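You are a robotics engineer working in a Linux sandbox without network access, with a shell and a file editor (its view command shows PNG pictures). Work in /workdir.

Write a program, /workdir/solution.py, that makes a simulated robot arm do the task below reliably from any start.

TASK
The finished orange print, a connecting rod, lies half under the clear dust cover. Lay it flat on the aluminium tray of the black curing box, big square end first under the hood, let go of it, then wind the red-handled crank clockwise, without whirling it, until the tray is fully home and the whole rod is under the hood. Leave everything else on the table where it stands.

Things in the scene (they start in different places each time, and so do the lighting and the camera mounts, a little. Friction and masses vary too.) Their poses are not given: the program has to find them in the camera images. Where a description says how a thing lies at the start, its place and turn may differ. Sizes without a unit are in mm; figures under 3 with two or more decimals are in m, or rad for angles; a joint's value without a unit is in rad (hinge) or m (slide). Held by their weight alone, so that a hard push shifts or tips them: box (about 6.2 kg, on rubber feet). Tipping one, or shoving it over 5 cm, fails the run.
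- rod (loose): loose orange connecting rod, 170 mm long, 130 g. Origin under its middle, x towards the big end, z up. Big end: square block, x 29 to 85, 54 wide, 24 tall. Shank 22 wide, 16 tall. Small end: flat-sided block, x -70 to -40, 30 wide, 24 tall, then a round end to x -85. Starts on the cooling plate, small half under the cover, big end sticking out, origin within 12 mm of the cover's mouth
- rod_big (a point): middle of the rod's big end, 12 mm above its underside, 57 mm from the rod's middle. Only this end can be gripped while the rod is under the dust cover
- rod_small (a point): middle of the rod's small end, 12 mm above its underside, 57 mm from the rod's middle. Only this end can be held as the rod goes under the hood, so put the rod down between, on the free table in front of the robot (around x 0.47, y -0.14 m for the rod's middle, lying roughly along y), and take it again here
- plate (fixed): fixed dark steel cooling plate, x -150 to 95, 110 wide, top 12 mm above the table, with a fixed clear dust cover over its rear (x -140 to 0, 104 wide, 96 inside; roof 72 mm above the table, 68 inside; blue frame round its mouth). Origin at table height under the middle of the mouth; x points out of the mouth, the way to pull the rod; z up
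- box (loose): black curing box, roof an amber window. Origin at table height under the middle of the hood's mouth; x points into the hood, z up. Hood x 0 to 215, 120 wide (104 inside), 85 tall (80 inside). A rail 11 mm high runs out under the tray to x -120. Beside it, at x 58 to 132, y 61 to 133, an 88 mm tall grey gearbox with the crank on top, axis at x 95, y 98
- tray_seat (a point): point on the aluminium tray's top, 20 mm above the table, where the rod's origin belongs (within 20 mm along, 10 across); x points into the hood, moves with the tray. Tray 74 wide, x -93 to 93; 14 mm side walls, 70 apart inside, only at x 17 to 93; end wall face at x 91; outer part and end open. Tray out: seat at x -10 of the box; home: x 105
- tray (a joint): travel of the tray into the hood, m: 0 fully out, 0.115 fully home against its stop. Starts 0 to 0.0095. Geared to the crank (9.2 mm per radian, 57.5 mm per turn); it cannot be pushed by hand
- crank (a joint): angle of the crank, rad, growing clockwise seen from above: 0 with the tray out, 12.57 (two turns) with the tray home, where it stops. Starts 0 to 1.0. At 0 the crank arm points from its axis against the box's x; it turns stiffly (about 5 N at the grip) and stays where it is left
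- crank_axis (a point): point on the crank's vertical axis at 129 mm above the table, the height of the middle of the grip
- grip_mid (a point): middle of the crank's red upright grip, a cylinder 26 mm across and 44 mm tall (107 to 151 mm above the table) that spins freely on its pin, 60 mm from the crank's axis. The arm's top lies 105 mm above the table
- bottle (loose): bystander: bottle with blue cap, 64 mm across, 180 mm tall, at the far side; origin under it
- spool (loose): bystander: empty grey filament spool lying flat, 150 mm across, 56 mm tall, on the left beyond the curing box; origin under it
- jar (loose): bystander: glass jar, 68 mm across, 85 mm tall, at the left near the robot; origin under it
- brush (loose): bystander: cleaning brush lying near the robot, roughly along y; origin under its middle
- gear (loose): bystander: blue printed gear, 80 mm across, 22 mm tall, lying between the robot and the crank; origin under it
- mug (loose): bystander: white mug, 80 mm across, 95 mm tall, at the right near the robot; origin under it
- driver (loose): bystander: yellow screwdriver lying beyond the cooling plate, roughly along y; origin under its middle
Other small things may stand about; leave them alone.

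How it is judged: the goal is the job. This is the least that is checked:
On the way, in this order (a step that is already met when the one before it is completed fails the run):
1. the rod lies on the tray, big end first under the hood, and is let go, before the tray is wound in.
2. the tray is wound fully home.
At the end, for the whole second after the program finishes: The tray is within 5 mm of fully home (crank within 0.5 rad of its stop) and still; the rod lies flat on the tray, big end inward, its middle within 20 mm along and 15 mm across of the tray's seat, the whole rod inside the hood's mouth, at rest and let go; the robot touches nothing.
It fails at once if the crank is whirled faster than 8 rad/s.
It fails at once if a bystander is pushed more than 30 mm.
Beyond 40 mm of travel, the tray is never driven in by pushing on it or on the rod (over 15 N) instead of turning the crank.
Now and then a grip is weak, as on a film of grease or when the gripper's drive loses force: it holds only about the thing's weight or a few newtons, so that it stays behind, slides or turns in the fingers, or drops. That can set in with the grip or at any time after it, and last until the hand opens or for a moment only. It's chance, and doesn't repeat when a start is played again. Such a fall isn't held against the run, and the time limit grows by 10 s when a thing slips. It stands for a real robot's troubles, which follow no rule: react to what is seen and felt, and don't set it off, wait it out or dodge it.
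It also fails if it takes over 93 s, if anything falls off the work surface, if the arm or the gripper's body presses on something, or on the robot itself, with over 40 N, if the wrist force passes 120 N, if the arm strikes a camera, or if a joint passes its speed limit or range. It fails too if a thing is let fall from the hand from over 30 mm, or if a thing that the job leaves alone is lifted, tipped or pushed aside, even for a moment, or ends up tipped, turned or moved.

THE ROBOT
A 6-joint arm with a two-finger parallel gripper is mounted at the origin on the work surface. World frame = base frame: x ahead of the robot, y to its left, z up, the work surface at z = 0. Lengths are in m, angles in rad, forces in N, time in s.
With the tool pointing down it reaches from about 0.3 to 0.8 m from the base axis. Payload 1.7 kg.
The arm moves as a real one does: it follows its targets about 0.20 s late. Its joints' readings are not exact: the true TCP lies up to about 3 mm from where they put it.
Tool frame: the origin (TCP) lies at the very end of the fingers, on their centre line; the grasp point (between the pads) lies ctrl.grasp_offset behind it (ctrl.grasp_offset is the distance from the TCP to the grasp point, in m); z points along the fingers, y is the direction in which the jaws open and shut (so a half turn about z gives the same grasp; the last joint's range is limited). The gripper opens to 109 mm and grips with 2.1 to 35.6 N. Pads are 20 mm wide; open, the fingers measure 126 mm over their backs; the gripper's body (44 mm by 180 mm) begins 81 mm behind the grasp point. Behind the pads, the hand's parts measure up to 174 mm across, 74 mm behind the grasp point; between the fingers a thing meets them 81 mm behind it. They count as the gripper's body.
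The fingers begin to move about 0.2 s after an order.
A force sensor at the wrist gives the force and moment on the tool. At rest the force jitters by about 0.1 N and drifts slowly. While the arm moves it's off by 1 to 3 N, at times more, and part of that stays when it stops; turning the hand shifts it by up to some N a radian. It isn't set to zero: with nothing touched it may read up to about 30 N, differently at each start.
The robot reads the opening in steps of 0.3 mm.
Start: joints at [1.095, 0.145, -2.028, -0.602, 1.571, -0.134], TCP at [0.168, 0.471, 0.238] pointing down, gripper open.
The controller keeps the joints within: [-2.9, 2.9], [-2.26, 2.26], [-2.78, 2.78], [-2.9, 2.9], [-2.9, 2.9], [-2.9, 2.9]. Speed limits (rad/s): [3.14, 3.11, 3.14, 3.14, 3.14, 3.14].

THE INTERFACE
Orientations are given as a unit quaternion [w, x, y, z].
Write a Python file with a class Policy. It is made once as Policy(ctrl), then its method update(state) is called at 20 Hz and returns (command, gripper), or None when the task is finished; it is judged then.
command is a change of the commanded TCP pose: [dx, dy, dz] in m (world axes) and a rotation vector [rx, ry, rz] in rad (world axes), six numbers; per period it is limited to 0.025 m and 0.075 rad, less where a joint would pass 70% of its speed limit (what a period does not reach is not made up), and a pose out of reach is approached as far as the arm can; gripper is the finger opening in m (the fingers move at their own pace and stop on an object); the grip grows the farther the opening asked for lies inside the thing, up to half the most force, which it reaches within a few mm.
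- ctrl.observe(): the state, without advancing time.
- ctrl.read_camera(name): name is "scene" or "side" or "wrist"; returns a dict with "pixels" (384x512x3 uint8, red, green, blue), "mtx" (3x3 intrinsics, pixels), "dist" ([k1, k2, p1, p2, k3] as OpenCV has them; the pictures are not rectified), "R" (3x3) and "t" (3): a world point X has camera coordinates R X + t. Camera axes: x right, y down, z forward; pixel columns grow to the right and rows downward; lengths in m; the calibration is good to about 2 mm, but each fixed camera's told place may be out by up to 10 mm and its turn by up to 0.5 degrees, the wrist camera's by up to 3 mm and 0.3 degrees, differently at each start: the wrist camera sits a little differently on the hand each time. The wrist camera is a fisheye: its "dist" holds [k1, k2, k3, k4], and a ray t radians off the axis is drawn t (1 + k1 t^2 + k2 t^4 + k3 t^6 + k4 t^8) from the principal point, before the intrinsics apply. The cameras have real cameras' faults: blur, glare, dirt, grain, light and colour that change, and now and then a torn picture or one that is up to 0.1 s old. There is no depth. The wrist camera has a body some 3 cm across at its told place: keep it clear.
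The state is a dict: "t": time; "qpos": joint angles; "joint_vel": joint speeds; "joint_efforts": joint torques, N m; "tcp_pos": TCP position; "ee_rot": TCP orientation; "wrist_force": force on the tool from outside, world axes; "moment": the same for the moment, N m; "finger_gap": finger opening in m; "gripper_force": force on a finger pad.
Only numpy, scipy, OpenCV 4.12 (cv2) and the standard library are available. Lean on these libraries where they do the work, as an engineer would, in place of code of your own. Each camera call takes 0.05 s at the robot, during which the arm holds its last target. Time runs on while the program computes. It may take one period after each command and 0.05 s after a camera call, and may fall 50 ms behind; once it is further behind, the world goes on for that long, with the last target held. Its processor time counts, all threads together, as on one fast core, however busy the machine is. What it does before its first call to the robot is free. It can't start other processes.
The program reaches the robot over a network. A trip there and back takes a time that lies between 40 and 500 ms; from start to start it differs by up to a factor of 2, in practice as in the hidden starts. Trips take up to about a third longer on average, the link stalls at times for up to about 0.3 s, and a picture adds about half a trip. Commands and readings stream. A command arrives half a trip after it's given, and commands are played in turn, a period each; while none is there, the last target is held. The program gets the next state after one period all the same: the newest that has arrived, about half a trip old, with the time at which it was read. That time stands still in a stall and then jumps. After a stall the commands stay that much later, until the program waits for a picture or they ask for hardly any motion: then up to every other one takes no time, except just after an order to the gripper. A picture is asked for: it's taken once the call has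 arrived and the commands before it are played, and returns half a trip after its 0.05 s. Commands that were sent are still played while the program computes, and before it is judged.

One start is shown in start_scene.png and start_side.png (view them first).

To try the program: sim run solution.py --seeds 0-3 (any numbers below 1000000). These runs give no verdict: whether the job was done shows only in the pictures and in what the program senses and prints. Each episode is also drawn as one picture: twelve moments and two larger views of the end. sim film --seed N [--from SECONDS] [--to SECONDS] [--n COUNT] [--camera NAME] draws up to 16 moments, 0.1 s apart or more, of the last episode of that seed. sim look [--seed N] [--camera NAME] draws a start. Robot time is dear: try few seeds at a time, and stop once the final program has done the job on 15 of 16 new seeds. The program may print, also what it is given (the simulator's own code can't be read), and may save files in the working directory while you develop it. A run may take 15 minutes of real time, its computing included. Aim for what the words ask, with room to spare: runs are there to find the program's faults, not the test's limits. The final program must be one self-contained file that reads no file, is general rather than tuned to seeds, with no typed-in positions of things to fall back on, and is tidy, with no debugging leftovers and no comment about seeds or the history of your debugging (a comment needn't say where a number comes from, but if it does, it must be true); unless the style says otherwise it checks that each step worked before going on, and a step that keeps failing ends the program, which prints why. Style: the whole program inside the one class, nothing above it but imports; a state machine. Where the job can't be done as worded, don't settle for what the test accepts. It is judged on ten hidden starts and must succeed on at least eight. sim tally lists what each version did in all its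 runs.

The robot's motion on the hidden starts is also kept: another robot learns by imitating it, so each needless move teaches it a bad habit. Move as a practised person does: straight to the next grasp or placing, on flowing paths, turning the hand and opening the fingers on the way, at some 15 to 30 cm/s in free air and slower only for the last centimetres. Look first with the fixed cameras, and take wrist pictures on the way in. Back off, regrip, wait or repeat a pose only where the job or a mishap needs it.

View /workdir/start_scene.png

View /workdir/start_side.png

```bash
cd /workdir; ls -la; sim --help; sim run --help; sim look --help; sim film --help; nproc; python3 -V; python3 -c "import numpy,scipy,cv2;print(numpy.__version__,scipy.__version__,cv2.__version__)"; pip list 2>/dev/null
```

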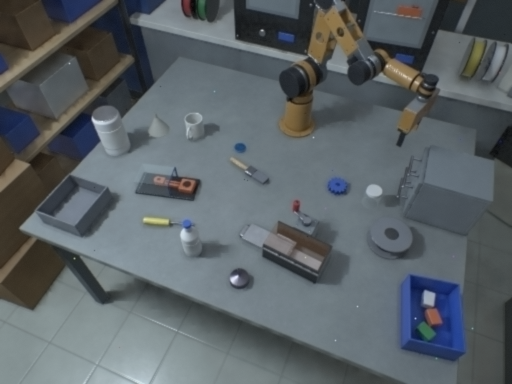

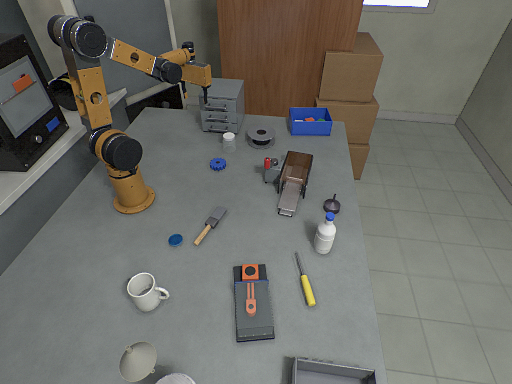

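```text
total 540
drwxr-xr-x  3 agent agent   4096 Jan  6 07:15 .
drwxr-xr-x 23 root  root    4096 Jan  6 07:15 ..
drwxr-xr-x  2 agent agent   4096 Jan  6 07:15 pics
-rw-r--r--  1 agent agent 231671 Jan  1  1970 start_scene.png
-rw-r--r--  1 agent agent 306855 Jan  1  1970 start_side.png
usage: sim [-h] {run,look,film,tally} ...

positional arguments:
  {run,look,film,tally}

options:
  -h, --help            show this help message and exit
usage: sim run [-h] [--seeds SEEDS] [--film] program

positional arguments:
  program

options:
  -h, --help     show this help message and exit
  --seeds SEEDS
  --film
usage: sim look [-h] [--seed SEED] [--camera CAMERA]

options:
  -h, --help       show this help message and exit
  --seed SEED
  --camera CAMERA
usage: sim film [-h] [--seed SEED] [--from START] [--to STOP] [--n N]
                [--camera CAMERA]

options:
  -h, --help       show this help message and exit
  --seed SEED
  --from START
  --to STOP
  --n N
  --camera CAMERA
4
Python 3.13.15
2.3.5 1.16.1 4.12.0
```

```bash
cd /workdir; mkdir -p dev data; cat > dev/grab.py <<'E'
import numpy as np, pickle, time, os
class Policy:
    def __init__(s, ctrl):
        s.c=ctrl
        print([a for a in dir(ctrl) if not a.startswith('_')], ctrl.grasp_offset)
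    def update(s, st):
        print(st)
        d={'st':st}
        for n in ('scene','side','wrist'):
            d[n]=s.c.read_camera(n); print(n, s.c.observe()['t'], {k:v for k,v in d[n].items() if k!='pixels'})
        i=0
        while os.path.exists(f'/workdir/data/g{i}.pkl'): i+=1
        pickle.dump(d,open(f'/workdir/data/g{i}.pkl','wb'))
        return None
E
time sim run dev/grab.py --seeds 0; ls pics data
```

```text
seed 0: ran (1.68 s)
  peaks (forces smoothed over 0.04 s; joint_speed as a share of its limit): {'wrist_N': 0.02, 'joint_speed': 0.0}
  printed:
    ['IKError', 'grasp_offset', 'observe', 'read_camera'] 0.0115
    {'t': 0.0, 'qpos': array([ 1.09499654,  0.14560143, -2.02911068, -0.60192742,  1.5707996 ,
           -0.13400846]), 'joint_vel': array([ 0.00082162, -0.0003589 , -0.0014239 , -0.00035065, -0.00188361,
           -0.00018969]), 'joint_efforts': array([ 2.69931733e-02, -1.72558653e+01,  1.29684919e+01, -3.20355524e+00,
           -6.45096289e-03,  1.42911831e-02]), 'tcp_pos': array([0.16736294, 0.47067859, 0.23766233]), 'ee_rot': array([ 4.58077799e-04,  8.17059979e-01,  5.76551821e-01, -8.82363799e-04]), 'wrist_force': array([  9.36455706,  18.06069862, -30.25562548]), 'moment': array([ 0.45274292, -0.56098553, -0.19408119]), 'gripper_force': 0.0, 'finger_gap': 0.10873000000000001}
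    scene 0.1 {'mtx': array([[387.73333333,   0.        , 259.66      ],
           [  0.        , 387.73333333, 191.71333333],
           [  0.        ,   0.        ,   1.        ]]), 'dist': array([0.0188, 0.    , 0.    , 0.    , 0.    ]), 'R': array([[-0.34275875,  0.93937128,  0.00990146],
           [ 0.74598384,  0.27857132, -0.60490175],
           [-0.57098559, -0.19994903, -0.79623855]]), 't': array([ 0.13561096, -0.34497354,  1.86677285])}
    side 0.2167 {'mtx': array([[293.384,   0.   , 256.524],
           [  0.   , 293.432, 185.292],
           [  0.   ,   0.   ,   1.   ]]), 'dist': array([-3.283e-02,  3.659e-02, -2.300e-04,  3.000e-05, -1.260e-02]), 'R': array([[ 0.99459624,  0.10373662,  0.00412593],
           [ 0.07277501, -0.66830054, -0.74032303],
           [-0.07404125,  0.73662277, -0.67223864]]), 't': array([-0.54275927,  0.0535495 ,  1.22231234])}
    wrist 0.3583 {'mtx': array([[122.  ,   0.  , 256.3 ],
           [  0.  , 121.76, 189.62],
           [  0.  ,   0.  ,   1.  ]]), 'dist': array([ 0.1013, -0.0175,  0.    ,  0.    ]), 'R': array([[ 9.42058841e-01, -3.35447524e-01, -3.15704365e-04],
           [-3.22041102e-01, -9.04671336e-01,  2.79032799e-01],
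           [-9.38864701e-02, -2.62763645e-01, -9.60281520e-01]]), 't': array([-0.00977748,  0.44263422,  0.54549337])}
1 run
data:
g0.pkl

pics:

real	0m6.472s
user	0m0.036s
sys	0m0.008s
```

```bash
cd /workdir; sim run dev/grab.py --seeds 1-7 | grep -E "seed|scene|side |wrist 0"; ls pics data; sim look --seed 0 --camera wrist; cat > dev/show.py <<'E'
import pickle,cv2,numpy as np
D=[pickle.load(open(f'data/g{i}.pkl','rb')) for i in range(8)]
for n in ('scene','side','wrist'):
    ims=[d[n]['pixels'][...,::-1] for d in D]
    cv2.imwrite(f'data/{n}.png',np.vstack([np.hstack(ims[0:3]),np.hstack(ims[3:6]),np.hstack(ims[6:8]+[ims[0]*0])]))
    for d in D: print(n,np.round(-d[n]['R'].T@d[n]['t'],3),np.round(d[n]['R'][2],3))
E
python3 dev/show.py
```

```text
seed 1: ran (1.65 s)
    scene 0.1 {'mtx': array([[387.73333333,   0.        , 259.66      ],
    side 0.2167 {'mtx': array([[293.384,   0.   , 256.524],
    wrist 0.3333 {'mtx': array([[122.  ,   0.  , 256.3 ],
seed 2: ran (1.74 s)
    scene 0.1167 {'mtx': array([[387.73333333,   0.        , 259.66      ],
    side 0.2583 {'mtx': array([[293.384,   0.   , 256.524],
    wrist 0.4083 {'mtx': array([[122.  ,   0.  , 256.3 ],
seed 3: ran (1.65 s)
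    scene 0.0917 {'mtx': array([[387.73333333,   0.        , 259.66      ],
    side 0.2167 {'mtx': array([[293.384,   0.   , 256.524],
    wrist 0.3333 {'mtx': array([[122.  ,   0.  , 256.3 ],
seed 4: ran (1.68 s)
    scene 0.1083 {'mtx': array([[387.73333333,   0.        , 259.66      ],
    side 0.2333 {'mtx': array([[293.384,   0.   , 256.524],
    wrist 0.3583 {'mtx': array([[122.  ,   0.  , 256.3 ],
seed 5: ran (1.67 s)
    scene 0.1 {'mtx': array([[387.73333333,   0.        , 259.66      ],
    side 0.225 {'mtx': array([[293.384,   0.   , 256.524],
    wrist 0.35 {'mtx': array([[122.  ,   0.  , 256.3 ],
seed 6: ran (1.72 s)
    scene 0.1167 {'mtx': array([[387.73333333,   0.        , 259.66      ],
    side 0.25 {'mtx': array([[293.384,   0.   , 256.524],
    wrist 0.3833 {'mtx': array([[122.  ,   0.  , 256.3 ],
seed 7: ran (1.77 s)
    scene 0.1167 {'mtx': array([[387.73333333,   0.        , 259.66      ],
    side 0.2833 {'mtx': array([[293.384,   0.   , 256.524],
    wrist 0.4333 {'mtx': array([[122.  ,   0.  , 256.3 ],
data:
g0.pkl
g1.pkl
g2.pkl
g3.pkl
g4.pkl
g5.pkl
g6.pkl
g7.pkl

pics:
picture: /workdir/pics/look_1.png
scene [1.37  0.342 1.276] [-0.571 -0.2   -0.796]
scene [1.385 0.361 1.263] [-0.588 -0.206 -0.782]
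scene [1.388 0.337 1.26 ] [-0.57  -0.21  -0.795]
scene [1.388 0.351 1.258] [-0.57  -0.214 -0.793]
scene [1.374 0.322 1.234] [-0.58  -0.186 -0.793]
scene [1.378 0.332 1.261] [-0.57  -0.21  -0.794]
scene [1.372 0.34  1.268] [-0.568 -0.198 -0.799]
scene [1.363 0.328 1.235] [-0.576 -0.205 -0.792]
side [ 0.626 -0.808  0.864] [-0.074  0.737 -0.672]
side [ 0.642 -0.823  0.893] [-0.11   0.728 -0.677]
side [ 0.606 -0.781  0.866] [-0.065  0.726 -0.685]
side [ 0.623 -0.788  0.901] [-0.056  0.711 -0.701]
side [ 0.626 -0.794  0.878] [-0.072  0.727 -0.683]
side [ 0.607 -0.798  0.886] [-0.067  0.736 -0.673]
side [ 0.625 -0.804  0.88 ] [-0.082  0.737 -0.671]
side [ 0.607 -0.81   0.886] [-0.074  0.729 -0.68 ]
wrist [0.203 0.54  0.4  ] [-0.094 -0.263 -0.96 ]
wrist [0.203 0.54  0.4  ] [-0.094 -0.263 -0.96 ]
wrist [0.203 0.54  0.4  ] [-0.094 -0.263 -0.96 ]
wrist [0.203 0.54  0.4  ] [-0.094 -0.263 -0.96 ]
wrist [0.203 0.54  0.4  ] [-0.094 -0.263 -0.96 ]
wrist [0.203 0.54  0.4  ] [-0.094 -0.263 -0.96 ]
wrist [0.203 0.54  0.4  ] [-0.094 -0.263 -0.96 ]
wrist [0.203 0.54  0.4  ] [-0.094 -0.263 -0.96 ]
```

View /workdir/data/scene.png

View /workdir/data/side.png

View /workdir/data/wrist.png

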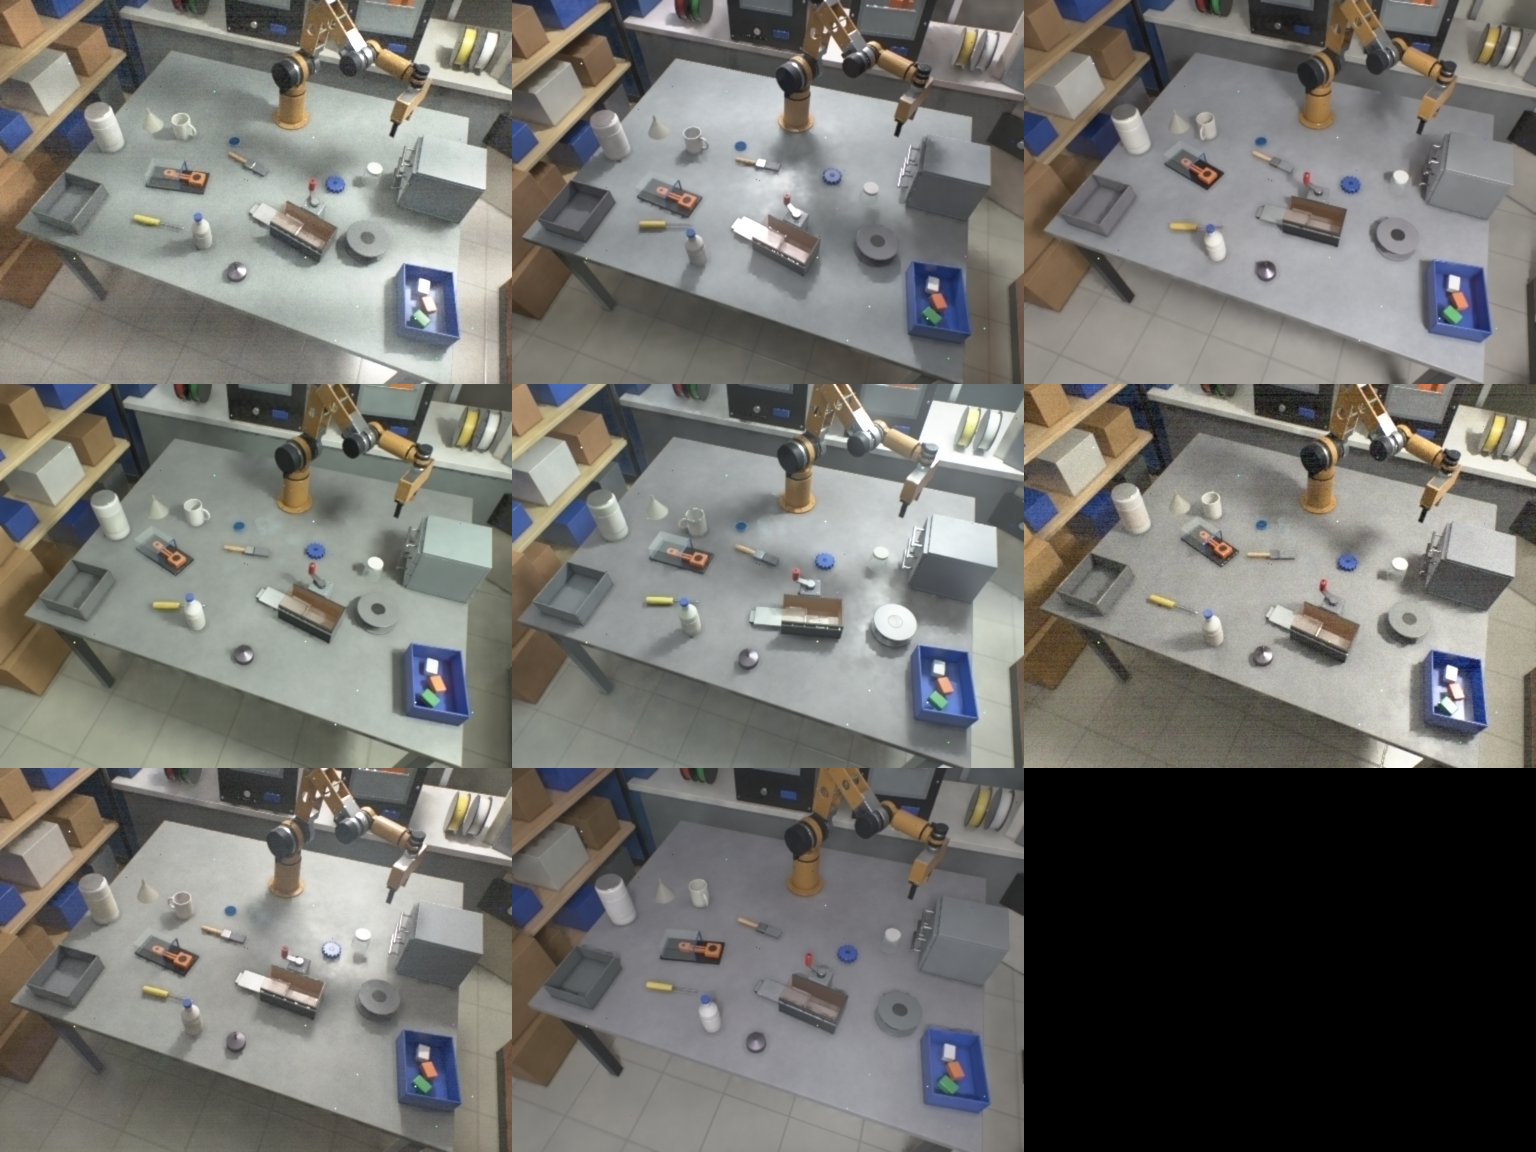

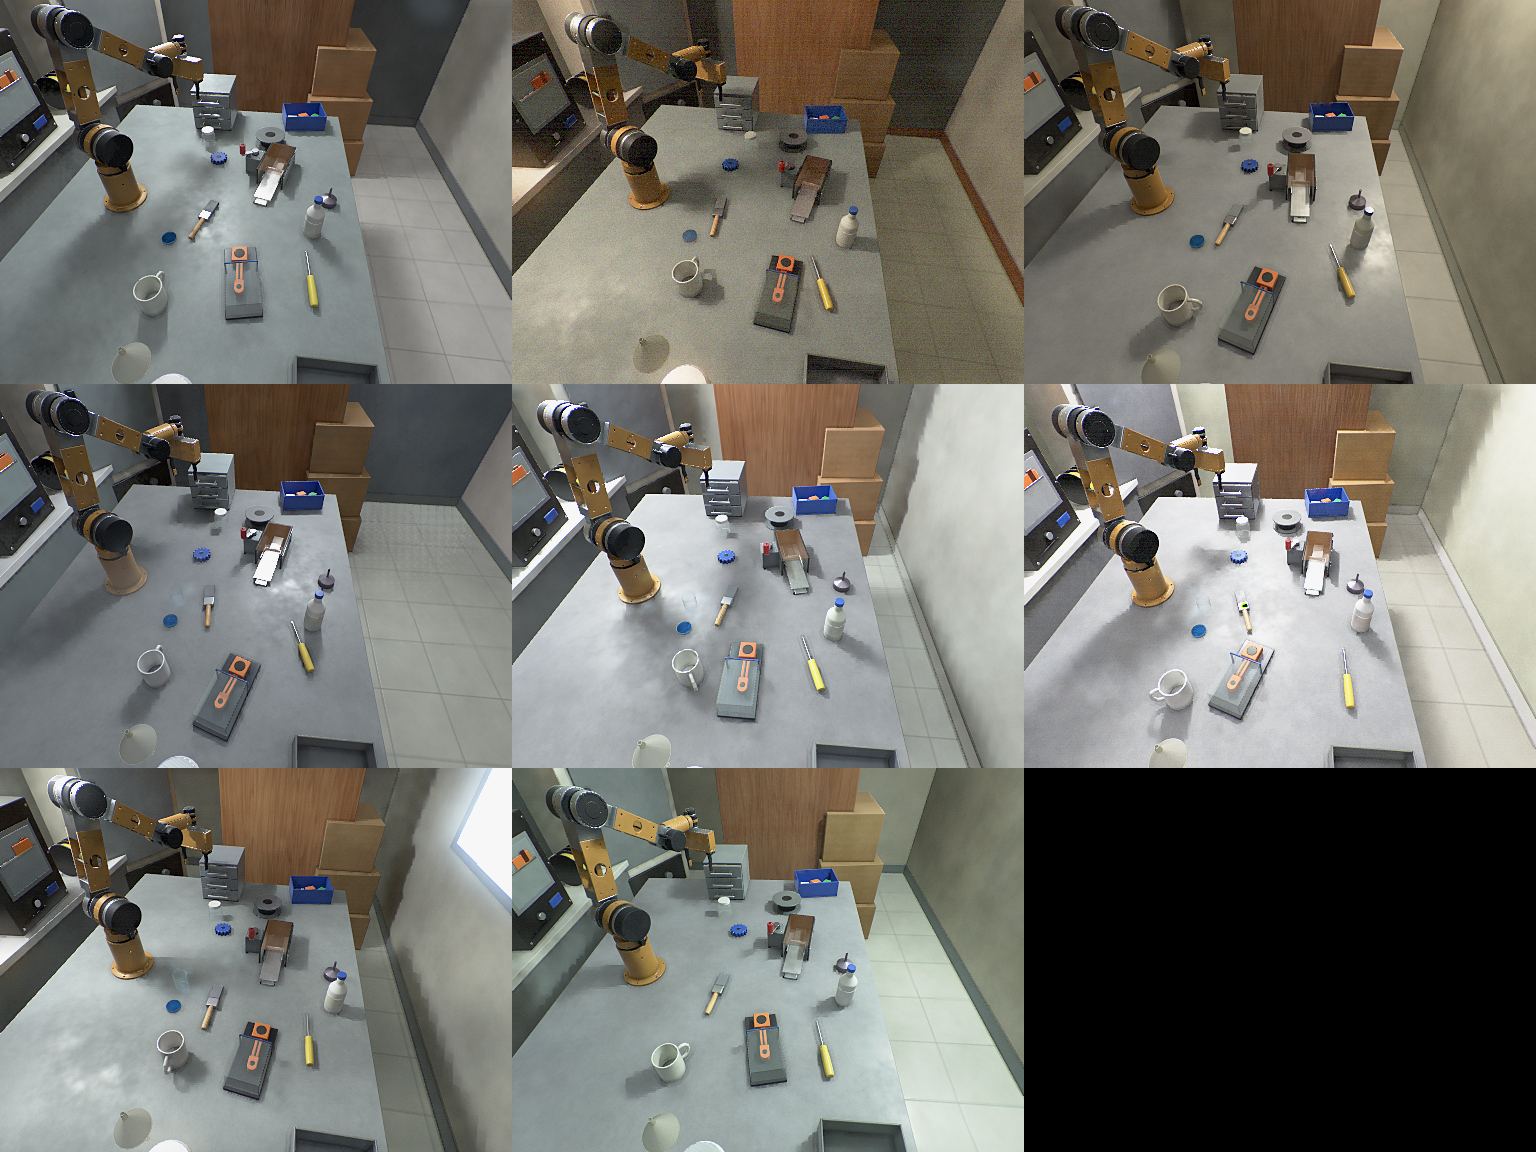

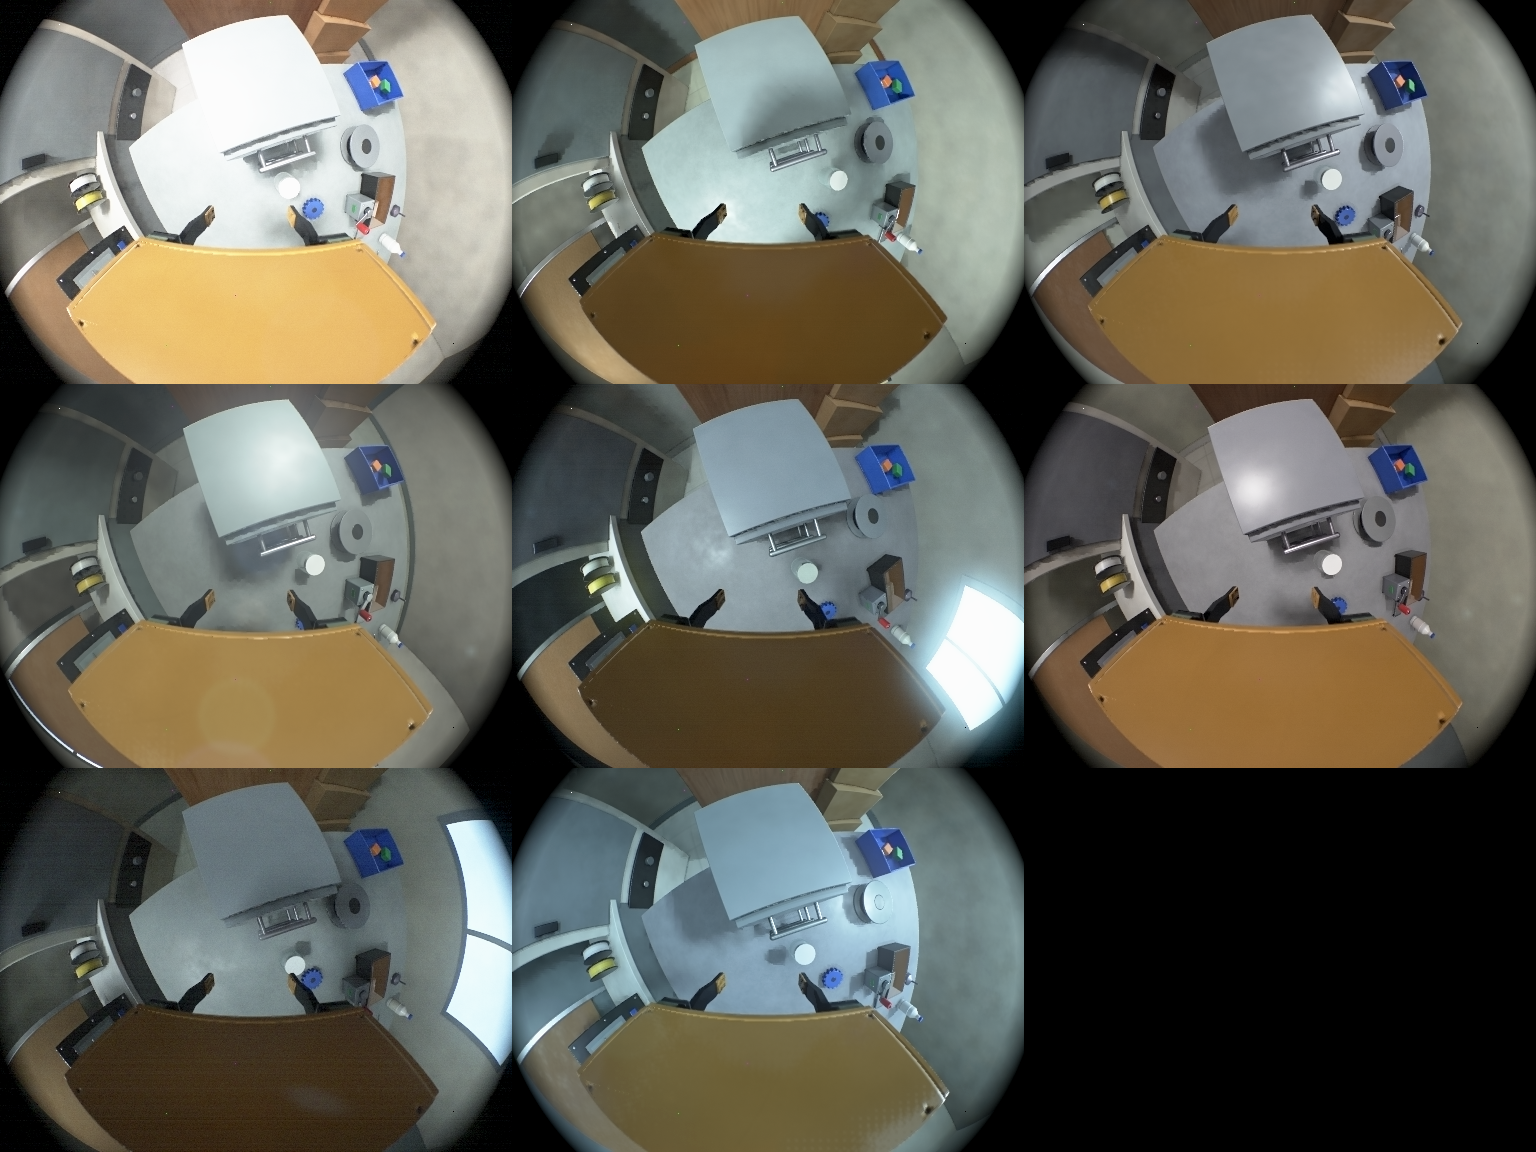

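```bash
cd /workdir; cat > dev/u.py <<'E'
import pickle,cv2,numpy as np
from scipy.spatial.transform import Rotation as Ro
def proj(c,X):
    X=np.asarray(X,float); P=X@c['R'].T+c['t']; d=c['dist']; K=c['mtx']
    if len(d)==4:
        r=np.hypot(P[...,0],P[...,1]); t=np.arctan2(r,P[...,2]); t2=t*t
        s=t*(1+t2*(d[0]+t2*(d[1]+t2*(d[2]+t2*d[3]))))/np.maximum(r,1e-9); x=P[...,0]*s;y=P[...,1]*s
    else:
        a=P[...,0]/P[...,2];b=P[...,1]/P[...,2];r2=a*a+b*b;k=1+r2*(d[0]+r2*(d[1]+r2*d[4]))
        x=a*k+2*d[2]*a*b+d[3]*(r2+2*a*a);y=b*k+d[2]*(r2+2*b*b)+2*d[3]*a*b
    return np.stack([K[0,0]*x+K[0,2],K[1,1]*y+K[1,2]],-1)
def ortho(c,x0,x1,y0,y1,z,res):
    xs=np.arange(x0,x1,res);ys=np.arange(y0,y1,res)
    X,Y=np.meshgrid(xs,ys,indexing='ij'); uv=proj(c,np.stack([X,Y,X*0+z],-1)).astype(np.float32)
    return cv2.remap(c['pixels'],uv[...,0],uv[...,1],cv2.INTER_CUBIC)
def crop(c,X,h,k):
    u,v=proj(c,X); M=np.array([[k,0,h*k-u*k],[0,k,h*k-v*k]])
    return cv2.warpAffine(c['pixels'],M,(2*h*k,2*h*k),flags=cv2.INTER_CUBIC)
def mosaic(ims,n,fn):
    ims=list(ims)
    while len(ims)%n: ims.append(ims[0]*0)
    cv2.imwrite(fn,np.vstack([np.hstack(ims[i:i+n]) for i in range(0,len(ims),n)])[...,::-1])
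E
cat > dev/show.py <<'E'
from u import *
D=[pickle.load(open(f'data/g{i}.pkl','rb')) for i in range(8)]
mosaic([ortho(d[n],0.1,0.9,-0.6,0.6,0.02,0.0015) for d in D[:3] for n in ('scene','side')],2,'data/a.png')
mosaic([crop(d[n],[0.56,0.22,0.05],60,4) for n in ('scene','side') for d in D[:4] ],4,'data/b.png')
st=D[0]['st'];q=st['ee_rot'];R=Ro.from_quat(q,scalar_first=True).as_matrix();c=D[0]['wrist']
print(R, R.T@(-c['R'].T@c['t']-st['tcp_pos']), c['R']@R)
E
python3 dev/show.py
```

View /workdir/data/a.png

View /workdir/data/b.png

```text
[[ 3.35174437e-01  9.42155646e-01 -9.13677115e-04]
 [ 9.42154030e-01 -3.35175575e-01 -1.76601098e-03]
 [-1.97009947e-03 -2.68902838e-04 -9.99998023e-01]] [ 0.07739208  0.01010479 -0.16280783] [[-2.88572485e-04  9.99999957e-01  4.73701486e-05]
 [-9.60829412e-01 -2.64140763e-04 -2.77140346e-01]
 [-2.77140322e-01 -1.25489710e-04  9.60829447e-01]]
```

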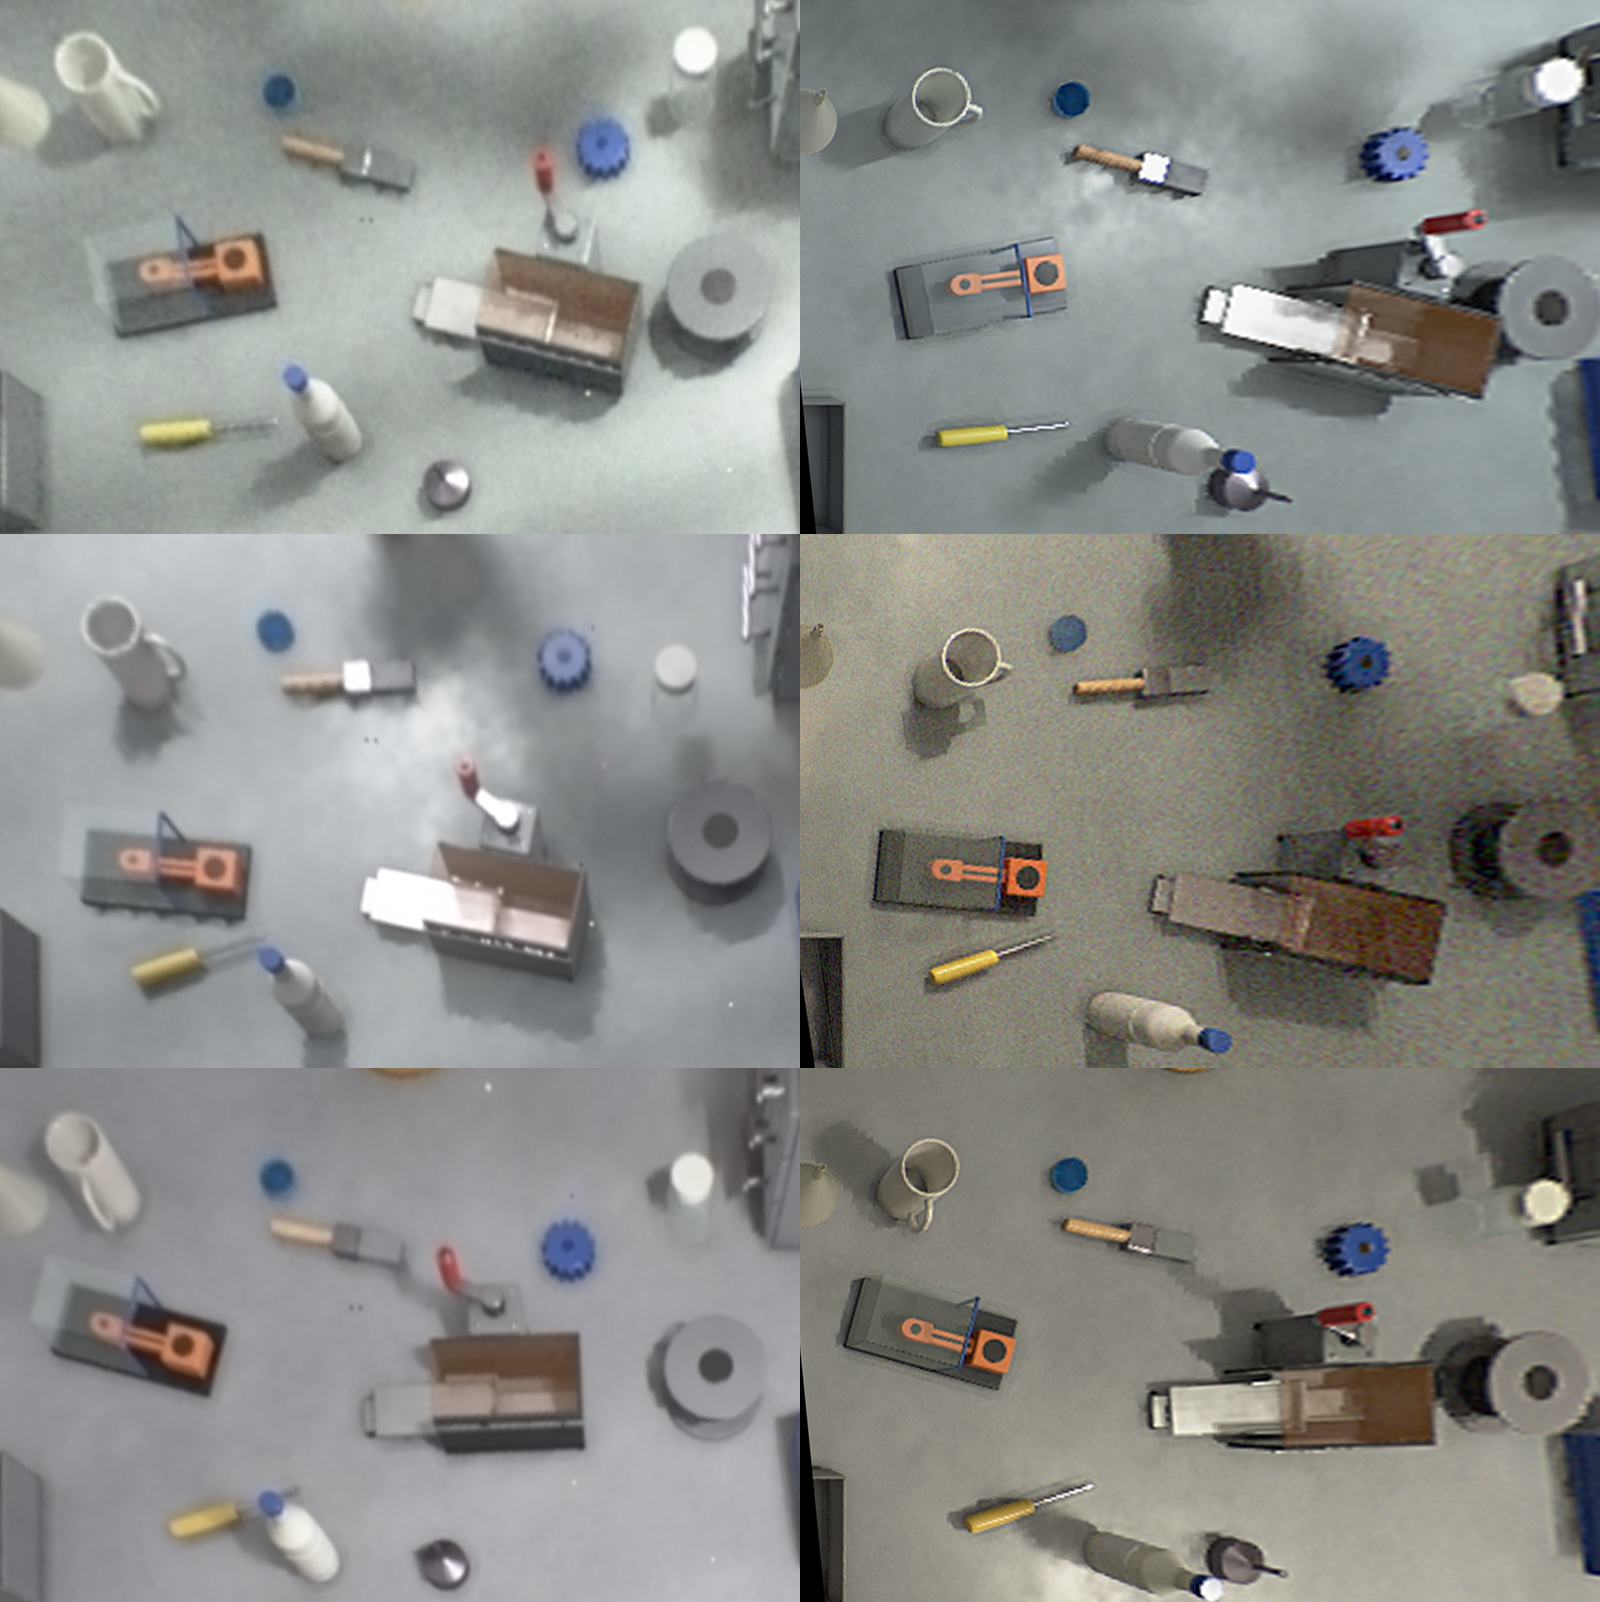

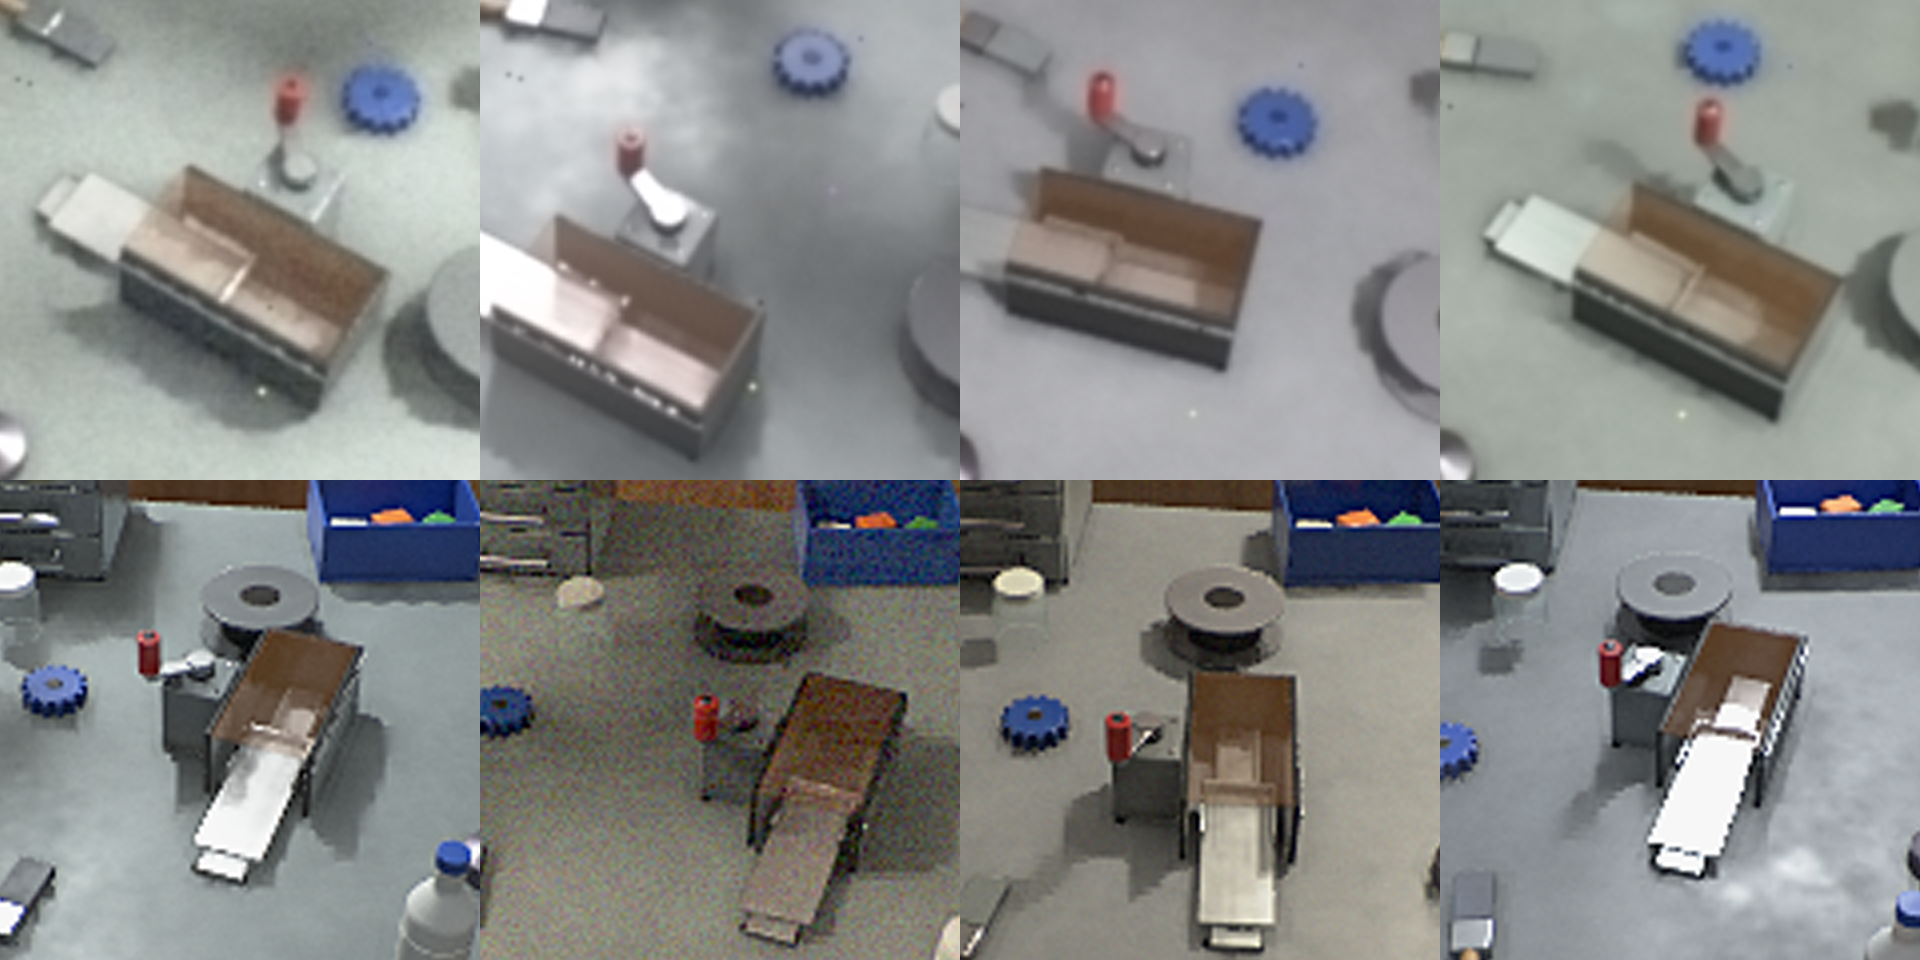

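```bash
cd /workdir; cat > dev/show.py <<'E'
from u import *
D=[pickle.load(open(f'data/g{i}.pkl','rb')) for i in range(8)]
ims=[]
for d in D:
  for n in ('scene','side'):
    c=d[n]
    o=ortho(c,0.25,0.8,-0.55,0.45,0.03,0.0025).astype(np.float32)
    med=np.median(o.reshape(-1,3),0); o=cv2.GaussianBlur(o,(0,0),0.8)/med
    r,g,b=o.transpose(2,0,1)
    s=r+g+b+0.3
    f=np.dstack([(r-g)/s*3,(g-b)/s*3,(r-b)/s*2])
    ims+= [np.clip(o*128,0,255).astype(np.uint8),np.clip(f*255,0,255).astype(np.uint8)]
mosaic(ims,4,'data/a.png')
E
python3 dev/show.py
```

View /workdir/data/a.png

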